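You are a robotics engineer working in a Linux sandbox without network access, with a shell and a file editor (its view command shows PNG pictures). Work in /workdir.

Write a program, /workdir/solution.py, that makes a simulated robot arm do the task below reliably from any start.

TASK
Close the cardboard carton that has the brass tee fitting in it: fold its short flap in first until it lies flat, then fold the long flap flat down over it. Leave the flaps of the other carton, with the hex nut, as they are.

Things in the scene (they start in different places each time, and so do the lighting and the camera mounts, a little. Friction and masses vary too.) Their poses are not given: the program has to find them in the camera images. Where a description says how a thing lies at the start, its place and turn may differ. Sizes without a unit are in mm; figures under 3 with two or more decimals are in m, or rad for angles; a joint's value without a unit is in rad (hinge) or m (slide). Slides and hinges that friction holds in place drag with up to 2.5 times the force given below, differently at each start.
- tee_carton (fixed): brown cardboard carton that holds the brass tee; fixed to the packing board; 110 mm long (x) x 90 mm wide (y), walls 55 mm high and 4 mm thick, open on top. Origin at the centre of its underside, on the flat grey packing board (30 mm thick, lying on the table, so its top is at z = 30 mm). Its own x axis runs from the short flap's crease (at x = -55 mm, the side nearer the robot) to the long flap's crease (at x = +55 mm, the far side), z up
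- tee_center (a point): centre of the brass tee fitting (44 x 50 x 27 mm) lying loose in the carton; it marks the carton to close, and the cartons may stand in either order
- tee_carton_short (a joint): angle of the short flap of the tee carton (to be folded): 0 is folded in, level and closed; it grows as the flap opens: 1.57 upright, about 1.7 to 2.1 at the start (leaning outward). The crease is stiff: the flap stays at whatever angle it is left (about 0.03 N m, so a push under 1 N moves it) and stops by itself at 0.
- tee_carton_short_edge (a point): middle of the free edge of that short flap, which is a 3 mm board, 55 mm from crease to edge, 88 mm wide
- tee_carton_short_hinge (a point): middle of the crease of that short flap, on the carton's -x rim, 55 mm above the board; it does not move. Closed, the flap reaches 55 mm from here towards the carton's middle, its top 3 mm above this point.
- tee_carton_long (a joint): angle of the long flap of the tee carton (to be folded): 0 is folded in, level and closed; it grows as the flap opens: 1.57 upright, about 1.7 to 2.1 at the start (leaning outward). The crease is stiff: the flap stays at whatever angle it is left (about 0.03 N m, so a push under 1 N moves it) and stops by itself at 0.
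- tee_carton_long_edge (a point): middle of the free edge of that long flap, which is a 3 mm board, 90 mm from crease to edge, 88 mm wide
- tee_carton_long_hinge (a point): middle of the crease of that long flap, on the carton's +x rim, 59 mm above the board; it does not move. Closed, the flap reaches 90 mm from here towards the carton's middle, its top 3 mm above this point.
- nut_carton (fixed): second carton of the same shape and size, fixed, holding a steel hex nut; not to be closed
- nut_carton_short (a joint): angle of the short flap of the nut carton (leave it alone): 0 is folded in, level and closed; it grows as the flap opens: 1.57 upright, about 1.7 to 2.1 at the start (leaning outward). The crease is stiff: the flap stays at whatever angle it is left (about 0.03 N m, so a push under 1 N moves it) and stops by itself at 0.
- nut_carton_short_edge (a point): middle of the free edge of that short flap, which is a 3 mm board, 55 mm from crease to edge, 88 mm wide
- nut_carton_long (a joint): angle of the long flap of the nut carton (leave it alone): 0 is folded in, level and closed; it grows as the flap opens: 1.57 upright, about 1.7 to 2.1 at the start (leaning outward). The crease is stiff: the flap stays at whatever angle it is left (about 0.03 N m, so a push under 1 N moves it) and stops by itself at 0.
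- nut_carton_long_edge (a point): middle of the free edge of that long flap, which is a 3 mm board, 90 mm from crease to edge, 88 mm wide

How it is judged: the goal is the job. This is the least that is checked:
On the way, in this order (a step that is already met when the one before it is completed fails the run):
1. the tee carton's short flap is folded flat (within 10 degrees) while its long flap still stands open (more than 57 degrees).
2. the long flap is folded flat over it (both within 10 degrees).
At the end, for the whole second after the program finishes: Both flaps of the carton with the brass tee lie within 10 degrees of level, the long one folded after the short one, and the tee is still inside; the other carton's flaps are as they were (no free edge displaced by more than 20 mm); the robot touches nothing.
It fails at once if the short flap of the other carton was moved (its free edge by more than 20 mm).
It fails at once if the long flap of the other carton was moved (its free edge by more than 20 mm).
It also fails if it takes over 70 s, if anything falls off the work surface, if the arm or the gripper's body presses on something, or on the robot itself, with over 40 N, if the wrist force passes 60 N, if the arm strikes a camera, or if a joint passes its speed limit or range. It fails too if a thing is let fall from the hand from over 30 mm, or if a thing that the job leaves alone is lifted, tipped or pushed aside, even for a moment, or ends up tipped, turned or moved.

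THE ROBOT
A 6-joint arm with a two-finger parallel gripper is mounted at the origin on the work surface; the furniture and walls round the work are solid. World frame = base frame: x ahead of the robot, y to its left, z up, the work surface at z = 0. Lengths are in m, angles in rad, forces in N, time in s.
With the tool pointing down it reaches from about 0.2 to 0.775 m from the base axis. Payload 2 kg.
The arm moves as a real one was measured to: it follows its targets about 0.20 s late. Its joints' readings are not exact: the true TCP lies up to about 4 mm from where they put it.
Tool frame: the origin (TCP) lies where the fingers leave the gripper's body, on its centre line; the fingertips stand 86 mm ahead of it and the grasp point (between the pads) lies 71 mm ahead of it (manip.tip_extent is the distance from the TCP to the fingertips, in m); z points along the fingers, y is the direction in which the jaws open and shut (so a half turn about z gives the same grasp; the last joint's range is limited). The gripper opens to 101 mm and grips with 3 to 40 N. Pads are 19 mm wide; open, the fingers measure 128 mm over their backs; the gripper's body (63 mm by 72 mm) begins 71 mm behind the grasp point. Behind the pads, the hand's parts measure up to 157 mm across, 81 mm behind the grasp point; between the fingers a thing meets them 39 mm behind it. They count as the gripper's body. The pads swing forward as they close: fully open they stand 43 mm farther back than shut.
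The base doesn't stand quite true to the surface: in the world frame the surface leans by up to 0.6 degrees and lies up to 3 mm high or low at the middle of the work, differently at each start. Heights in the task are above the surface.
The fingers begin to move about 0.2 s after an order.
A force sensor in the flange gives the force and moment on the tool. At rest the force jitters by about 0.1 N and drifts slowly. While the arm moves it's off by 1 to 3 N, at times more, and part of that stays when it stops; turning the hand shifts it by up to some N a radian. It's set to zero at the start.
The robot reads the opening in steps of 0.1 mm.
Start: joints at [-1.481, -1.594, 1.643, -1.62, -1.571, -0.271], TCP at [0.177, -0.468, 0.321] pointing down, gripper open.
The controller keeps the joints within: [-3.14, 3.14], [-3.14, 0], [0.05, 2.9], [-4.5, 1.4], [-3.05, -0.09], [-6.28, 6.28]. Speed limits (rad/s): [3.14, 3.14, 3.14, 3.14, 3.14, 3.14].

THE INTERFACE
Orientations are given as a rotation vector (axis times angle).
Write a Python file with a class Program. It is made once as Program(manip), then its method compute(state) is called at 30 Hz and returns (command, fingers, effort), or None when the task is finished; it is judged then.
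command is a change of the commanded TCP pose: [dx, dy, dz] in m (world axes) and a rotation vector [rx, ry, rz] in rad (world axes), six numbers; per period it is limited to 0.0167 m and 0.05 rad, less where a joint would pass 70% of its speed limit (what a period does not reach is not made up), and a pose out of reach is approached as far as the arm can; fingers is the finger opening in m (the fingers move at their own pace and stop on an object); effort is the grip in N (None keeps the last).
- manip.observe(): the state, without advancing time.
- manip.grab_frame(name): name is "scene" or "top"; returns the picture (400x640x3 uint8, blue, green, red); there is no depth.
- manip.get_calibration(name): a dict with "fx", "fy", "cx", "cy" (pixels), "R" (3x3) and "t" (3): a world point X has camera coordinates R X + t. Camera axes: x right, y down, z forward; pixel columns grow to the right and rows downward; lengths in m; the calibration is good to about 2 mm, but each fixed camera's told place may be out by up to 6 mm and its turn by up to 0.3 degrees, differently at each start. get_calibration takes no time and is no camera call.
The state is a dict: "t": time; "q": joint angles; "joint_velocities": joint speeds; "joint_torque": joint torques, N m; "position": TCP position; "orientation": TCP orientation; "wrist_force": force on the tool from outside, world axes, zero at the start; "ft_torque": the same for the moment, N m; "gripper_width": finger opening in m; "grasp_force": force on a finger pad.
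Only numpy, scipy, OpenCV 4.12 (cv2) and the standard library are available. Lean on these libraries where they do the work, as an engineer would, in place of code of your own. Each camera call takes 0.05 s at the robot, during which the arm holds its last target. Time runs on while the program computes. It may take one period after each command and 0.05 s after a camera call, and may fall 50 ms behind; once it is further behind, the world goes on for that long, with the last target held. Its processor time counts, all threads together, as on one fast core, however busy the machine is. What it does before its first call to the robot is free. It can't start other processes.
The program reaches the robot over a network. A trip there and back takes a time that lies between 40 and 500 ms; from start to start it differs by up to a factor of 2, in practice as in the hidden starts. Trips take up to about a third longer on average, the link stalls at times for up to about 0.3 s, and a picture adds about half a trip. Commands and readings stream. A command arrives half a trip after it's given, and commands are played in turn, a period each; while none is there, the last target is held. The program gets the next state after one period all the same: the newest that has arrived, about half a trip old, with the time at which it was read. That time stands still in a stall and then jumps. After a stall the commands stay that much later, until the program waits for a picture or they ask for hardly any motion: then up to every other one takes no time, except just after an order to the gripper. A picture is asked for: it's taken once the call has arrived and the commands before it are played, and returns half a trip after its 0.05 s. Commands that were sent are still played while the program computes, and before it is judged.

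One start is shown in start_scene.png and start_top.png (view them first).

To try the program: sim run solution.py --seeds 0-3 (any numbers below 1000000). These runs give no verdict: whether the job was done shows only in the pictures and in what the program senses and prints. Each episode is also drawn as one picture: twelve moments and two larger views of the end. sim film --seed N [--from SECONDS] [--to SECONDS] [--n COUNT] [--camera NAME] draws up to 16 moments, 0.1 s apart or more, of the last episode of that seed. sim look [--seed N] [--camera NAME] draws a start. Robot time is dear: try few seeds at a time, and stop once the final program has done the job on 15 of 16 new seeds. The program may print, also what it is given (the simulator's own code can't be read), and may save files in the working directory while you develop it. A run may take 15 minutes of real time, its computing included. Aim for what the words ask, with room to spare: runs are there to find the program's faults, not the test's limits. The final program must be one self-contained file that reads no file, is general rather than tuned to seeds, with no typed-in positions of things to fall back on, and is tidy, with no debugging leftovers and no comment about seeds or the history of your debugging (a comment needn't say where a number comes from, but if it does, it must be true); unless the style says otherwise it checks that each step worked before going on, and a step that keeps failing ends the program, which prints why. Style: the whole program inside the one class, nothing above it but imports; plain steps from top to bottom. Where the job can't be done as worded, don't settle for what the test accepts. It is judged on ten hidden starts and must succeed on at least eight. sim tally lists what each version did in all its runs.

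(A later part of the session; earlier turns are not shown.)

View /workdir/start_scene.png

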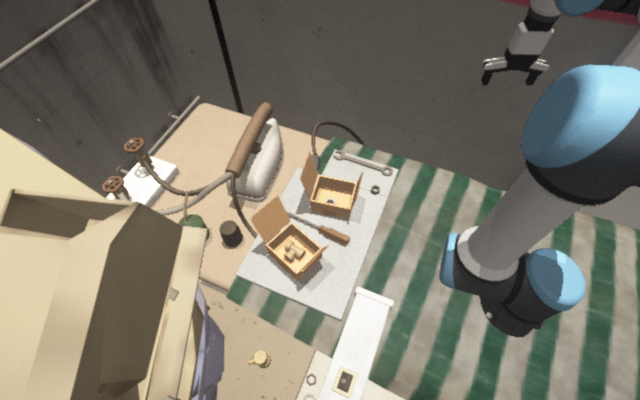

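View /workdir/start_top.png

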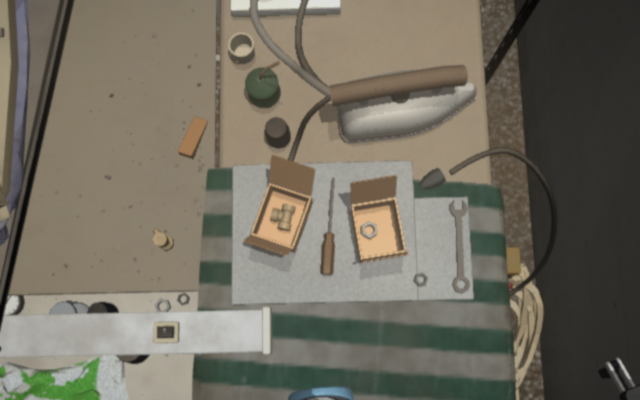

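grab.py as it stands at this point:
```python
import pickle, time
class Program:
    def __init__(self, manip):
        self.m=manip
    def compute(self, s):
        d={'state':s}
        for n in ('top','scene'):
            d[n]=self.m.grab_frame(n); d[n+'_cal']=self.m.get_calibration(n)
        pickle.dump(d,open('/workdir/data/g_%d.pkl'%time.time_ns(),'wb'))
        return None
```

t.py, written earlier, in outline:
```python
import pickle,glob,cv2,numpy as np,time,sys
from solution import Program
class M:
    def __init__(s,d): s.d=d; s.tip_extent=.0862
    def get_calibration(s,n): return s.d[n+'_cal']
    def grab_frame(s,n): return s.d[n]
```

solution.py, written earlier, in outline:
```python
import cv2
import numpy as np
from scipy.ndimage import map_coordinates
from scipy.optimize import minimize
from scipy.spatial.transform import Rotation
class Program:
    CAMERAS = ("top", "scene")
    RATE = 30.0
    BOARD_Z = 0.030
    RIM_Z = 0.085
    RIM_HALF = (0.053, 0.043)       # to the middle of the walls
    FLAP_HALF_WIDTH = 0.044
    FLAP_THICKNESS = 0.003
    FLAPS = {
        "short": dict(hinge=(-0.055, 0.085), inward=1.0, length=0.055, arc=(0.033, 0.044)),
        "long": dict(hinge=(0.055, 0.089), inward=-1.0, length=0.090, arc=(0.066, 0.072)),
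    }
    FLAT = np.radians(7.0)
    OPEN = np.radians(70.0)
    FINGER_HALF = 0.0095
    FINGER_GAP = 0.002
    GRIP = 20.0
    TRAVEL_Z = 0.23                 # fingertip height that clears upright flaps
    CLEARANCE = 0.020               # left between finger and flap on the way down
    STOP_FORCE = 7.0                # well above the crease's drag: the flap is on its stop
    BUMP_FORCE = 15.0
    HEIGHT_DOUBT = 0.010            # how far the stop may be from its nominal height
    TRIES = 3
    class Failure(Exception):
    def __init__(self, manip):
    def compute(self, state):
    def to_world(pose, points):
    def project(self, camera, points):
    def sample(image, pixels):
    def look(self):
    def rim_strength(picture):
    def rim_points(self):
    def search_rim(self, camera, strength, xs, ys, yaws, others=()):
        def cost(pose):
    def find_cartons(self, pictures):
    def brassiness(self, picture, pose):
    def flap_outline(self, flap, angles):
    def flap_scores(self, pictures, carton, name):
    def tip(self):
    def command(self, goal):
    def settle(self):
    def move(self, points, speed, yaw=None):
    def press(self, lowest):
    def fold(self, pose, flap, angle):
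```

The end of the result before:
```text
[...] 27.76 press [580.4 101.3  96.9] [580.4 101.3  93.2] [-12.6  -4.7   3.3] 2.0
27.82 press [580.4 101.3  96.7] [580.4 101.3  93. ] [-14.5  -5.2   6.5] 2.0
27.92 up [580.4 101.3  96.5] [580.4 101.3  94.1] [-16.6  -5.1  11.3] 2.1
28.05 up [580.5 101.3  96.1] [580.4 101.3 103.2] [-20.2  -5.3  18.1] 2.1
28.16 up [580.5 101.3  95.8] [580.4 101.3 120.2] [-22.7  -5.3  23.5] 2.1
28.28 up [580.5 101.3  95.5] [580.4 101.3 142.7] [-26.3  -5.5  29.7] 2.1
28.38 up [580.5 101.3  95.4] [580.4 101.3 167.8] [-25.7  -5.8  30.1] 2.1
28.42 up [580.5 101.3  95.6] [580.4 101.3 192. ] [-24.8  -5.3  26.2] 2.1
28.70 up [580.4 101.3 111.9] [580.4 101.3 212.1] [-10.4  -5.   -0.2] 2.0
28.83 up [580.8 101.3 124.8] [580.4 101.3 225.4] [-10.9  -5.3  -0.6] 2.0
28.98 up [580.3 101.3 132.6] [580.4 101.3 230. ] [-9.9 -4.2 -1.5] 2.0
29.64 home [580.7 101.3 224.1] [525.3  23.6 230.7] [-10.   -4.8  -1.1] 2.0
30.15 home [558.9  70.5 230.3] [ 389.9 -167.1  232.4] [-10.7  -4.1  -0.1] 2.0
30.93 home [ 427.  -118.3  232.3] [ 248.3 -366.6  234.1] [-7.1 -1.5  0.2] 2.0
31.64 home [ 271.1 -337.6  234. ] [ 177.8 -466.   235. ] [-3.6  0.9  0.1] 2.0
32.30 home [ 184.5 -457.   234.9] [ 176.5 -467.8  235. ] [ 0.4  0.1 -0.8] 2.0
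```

```bash
cd /workdir; cat > t2.py <<'E'
import pickle,glob,cv2,numpy as np,sys
from solution import Program
class M:
    def __init__(s,d): s.d=d; s.tip_extent=.0862
    def get_calibration(s,n): return s.d['cal'][n]
O=[]
for f in sorted(glob.glob('data/r_*'))[int(sys.argv[1]):]:
    d=pickle.load(open(f,'rb'));p=Program(M(d));P=[{k:v.astype(np.float32) for k,v in x.items()} for x in d['pics']]
    c=max(p.find_cartons(P[0]),key=lambda c:p.brassiness(P[0]['top'],c['top']))
    row=[]
    for cam in p.CAMERAS:
        u,v=p.project(cam,np.array([*c[cam][:2],.09])).astype(int)
        for x in d['pics'][1:3]: row.append(cv2.resize(x[cam][v-45:v+45,u-45:u+45],None,fx=5,fy=5,interpolation=cv2.INTER_CUBIC))
    O.append(np.hstack(row))
cv2.imwrite('cl.png',np.vstack(O))
E
python3 t2.py 0 >/dev/null; sim film --seed 0 --from 7 --to 11.5 --n 6
```

View /workdir/cl.png

```text
picture: /workdir/pics/part_0_0.png
```

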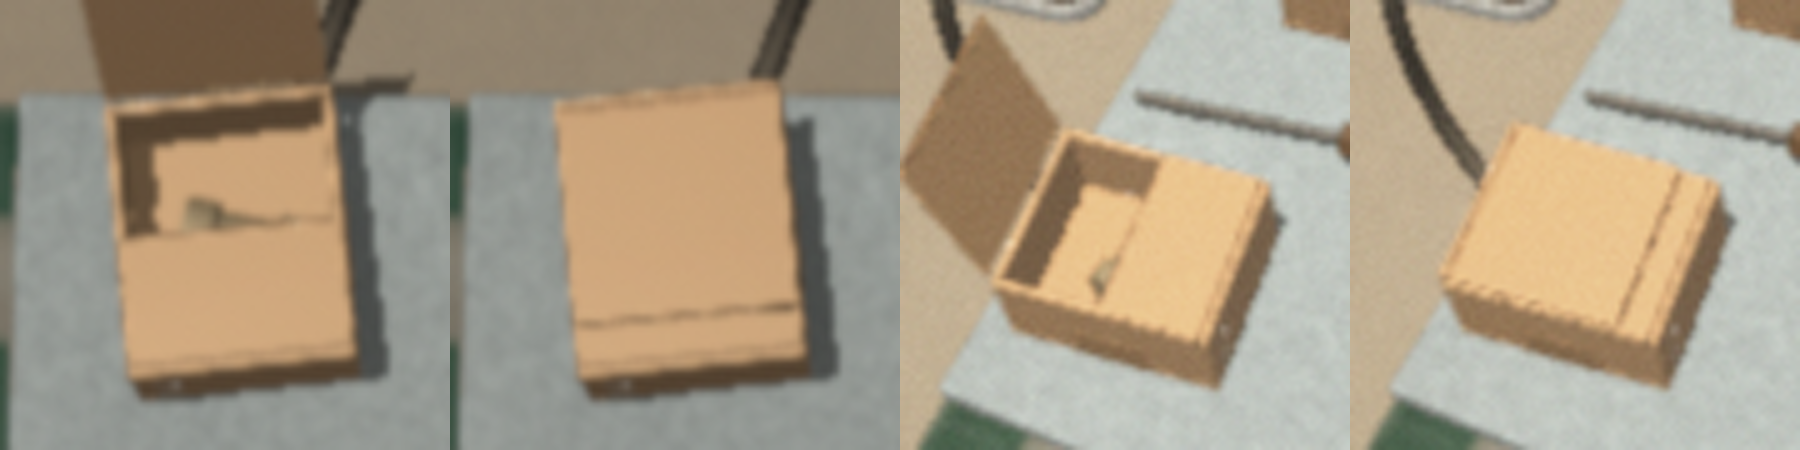

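```bash
cd /workdir; mkdir -p looks; time (for s in $(seq 100 147); do f=$(sim look --seed $s --camera top | sed 's/picture: //'); cp $f looks/$s.png; done)
python3 - <<'E'
import cv2,glob,numpy as np
o=[cv2.imread(f)[80:320,200:450] for f in sorted(glob.glob('looks/*.png'))]
cv2.imwrite('looks.png',np.vstack([np.hstack(o[i:i+8]) for i in range(0,48,8)]))
E
```

View /workdir/looks.png

```text

real	6m32.941s
user	0m3.382s
sys	0m1.749s
```

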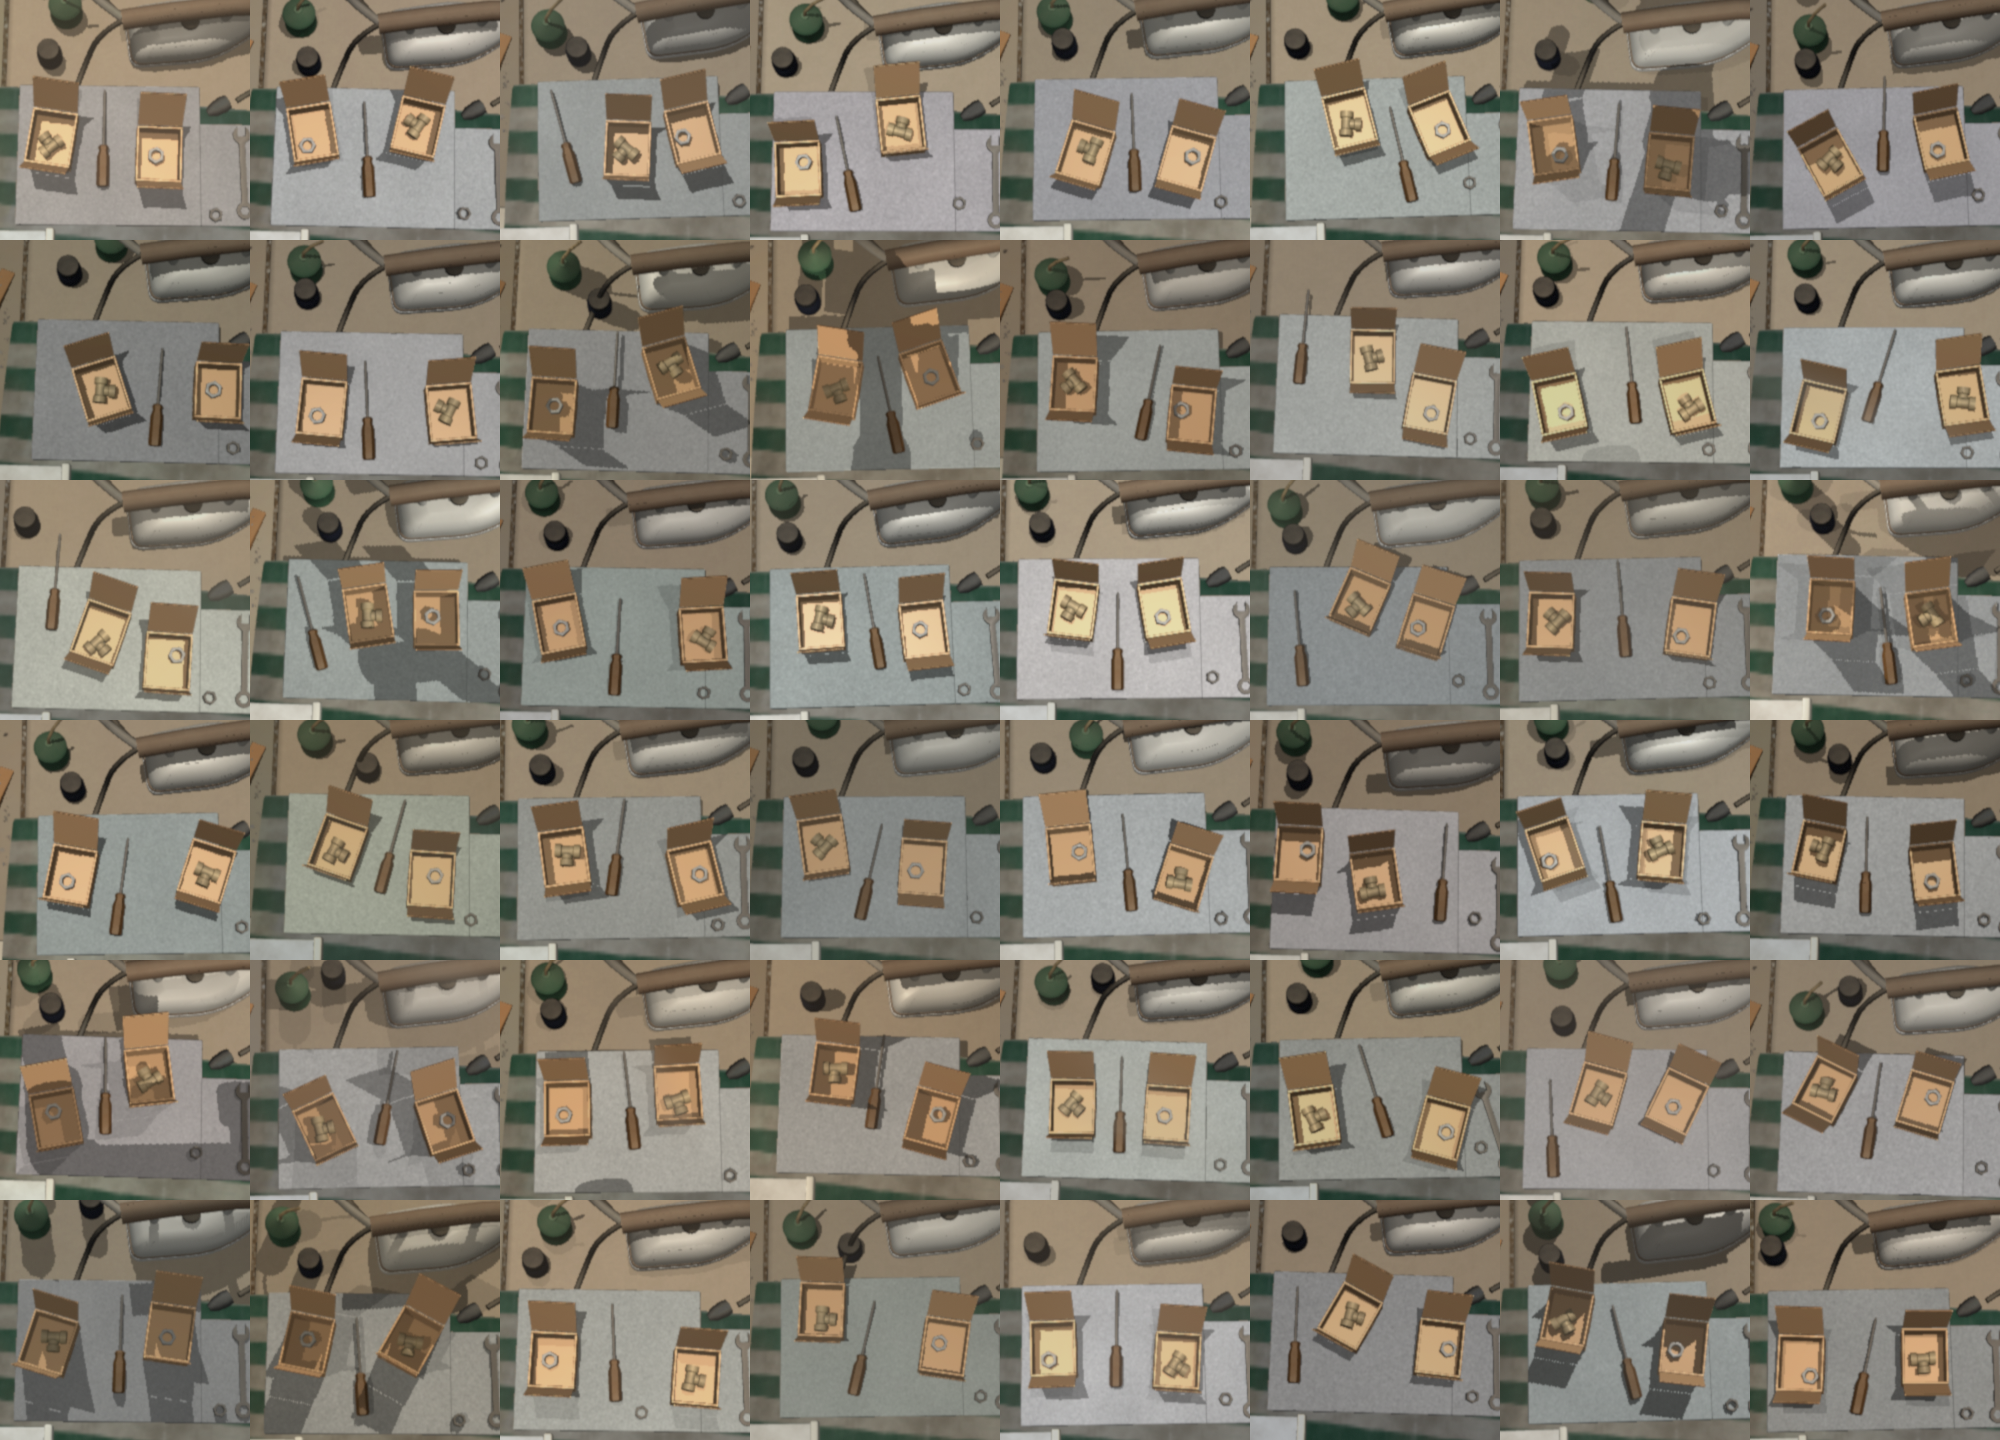

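```bash
cd /workdir; sim run grab.py --seeds 106,111,132,141,117,138 | grep seed
cat > t3.py <<'E'
import pickle,glob,cv2,numpy as np,io,contextlib
from solution import Program
from t import M
d=pickle.load(open(sorted(glob.glob('data/g_*'))[0],'rb'));p=Program(M(d));o=[]
for f in sorted(glob.glob('looks/*.png')):
    im=cv2.imread(f);F=im.astype(np.float32);st=p.rim_strength(F);cs=[];sc=[]
    for k in range(3):
        c,s=p.search_rim('top',st,np.arange(.25,.75,.002),np.arange(-.4,.4,.002),np.radians(np.arange(-75,76,3)),cs);cs.append(c);sc.append(s)
    with contextlib.redirect_stdout(io.StringIO()): b=[p.brassiness(F,c) for c in cs[:2]]
    print(f,np.round(sc,1),np.round(sorted(b),2))
    for k in range(2):
        for q in p.project('top',p.to_world(cs[k],p.rim_points()))[::5]: cv2.circle(im,tuple(int(round(x)) for x in q),0,(0,255,0) if b[k]==max(b) else (255,0,0),-1)
    o.append(im[80:320,200:450])
cv2.imwrite('looks.png',np.vstack([np.hstack(o[i:i+8]) for i in range(0,48,8)]))
E
python3 t3.py
```

View /workdir/looks.png

```text
seed 106: ran (2.29 s)
seed 111: ran (2.32 s)
seed 132: ran (2.71 s)
seed 141: ran (2.78 s)
seed 117: ran (2.51 s)
seed 138: ran (2.67 s)
looks/100.png [4.5 3.9 2.1] [-0.01  0.22]
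looks/101.png [4.  3.5 2.3] [-0.02  0.19]
looks/102.png [4.8 4.1 2.4] [-0.03  0.32]
looks/103.png [4.3 3.9 2.2] [-0.    0.21]
looks/104.png [4.2 3.9 2.3] [-0.02  0.23]
looks/105.png [3.9 4.  2.4] [0.01 0.33]
looks/106.png [3.7 2.8 2.1] [-0.02  0.2 ]
looks/107.png [3.2 3.  2.1] [-0.03  0.21]
looks/108.png [5.3 4.5 2.3] [-0.02  0.25]
looks/109.png [3.8 3.7 2.1] [-0.02  0.22]
looks/110.png [4.1 3.7 2. ] [-0.   0.2]
looks/111.png [3.3 3.2 1.8] [0.02 0.18]
looks/112.png [4.5 3.3 2. ] [-0.01  0.18]
looks/113.png [3.3 3.  2.2] [0.01 0.33]
looks/114.png [3.5 3.3 2.1] [0.01 0.28]
looks/115.png [3.3 3.4 1.9] [0.08 0.27]
looks/116.png [4.6 3.6 2.1] [0.04 0.29]
looks/117.png [3.6 3.2 1.9] [-0.02  0.2 ]
looks/118.png [3.5 3.3 2. ] [-0.02  0.19]
looks/119.png [4.2 3.8 2.6] [0.03 0.33]
looks/120.png [3.9 3.7 2.2] [-0.02  0.26]
looks/121.png [3.5 3.4 2.2] [0.   0.23]
looks/122.png [4.7 4.3 2.2] [-0.02  0.23]
looks/123.png [4.4 4.2 2.1] [-0.01  0.17]
looks/124.png [4.3 3.6 2.3] [-0.01  0.19]
looks/125.png [4.4 3.3 2.2] [0.05 0.3 ]
looks/126.png [5.4 4.8 2.3] [-0.02  0.21]
looks/127.png [3.4 3.3 1.9] [-0.03  0.23]
looks/128.png [4.  3.7 2.3] [-0.02  0.21]
looks/129.png [4.2 3.9 2.1] [-0.03  0.2 ]
looks/130.png [4.6 4.1 2.3] [0.07 0.31]
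looks/131.png [2.9 2.8 2. ] [-0.01  0.22]
looks/132.png [3.7 2.9 2. ] [0.   0.19]
looks/133.png [3.9 3.6 2.3] [-0.02  0.17]
looks/134.png [5.2 4.4 2.3] [0.01 0.19]
looks/135.png [4.3 3.8 2.2] [0.03 0.15]
looks/136.png [3.1 2.8 2. ] [-0.01  0.27]
looks/137.png [4.4 3.4 2.2] [0.02 0.32]
looks/138.png [3.6 3.5 2.1] [-0.02  0.21]
looks/139.png [4.7 4.3 2.1] [-0.01  0.2 ]
looks/140.png [4.6 4.  2.1] [-0.01  0.24]
looks/141.png [4.2 3.9 2.4] [0.01 0.19]
looks/142.png [4.7 3.9 2.2] [-0.01  0.2 ]
looks/143.png [4.2 3.2 1.9] [-0.02  0.21]
looks/144.png [3.3 4.  2. ] [0.03 0.26]
looks/145.png [3.4 3.5 2.2] [-0.    0.23]
looks/146.png [3.5 2.9 2.3] [0.   0.25]
looks/147.png [5.2 4.2 2.4] [-0.01  0.18]
```

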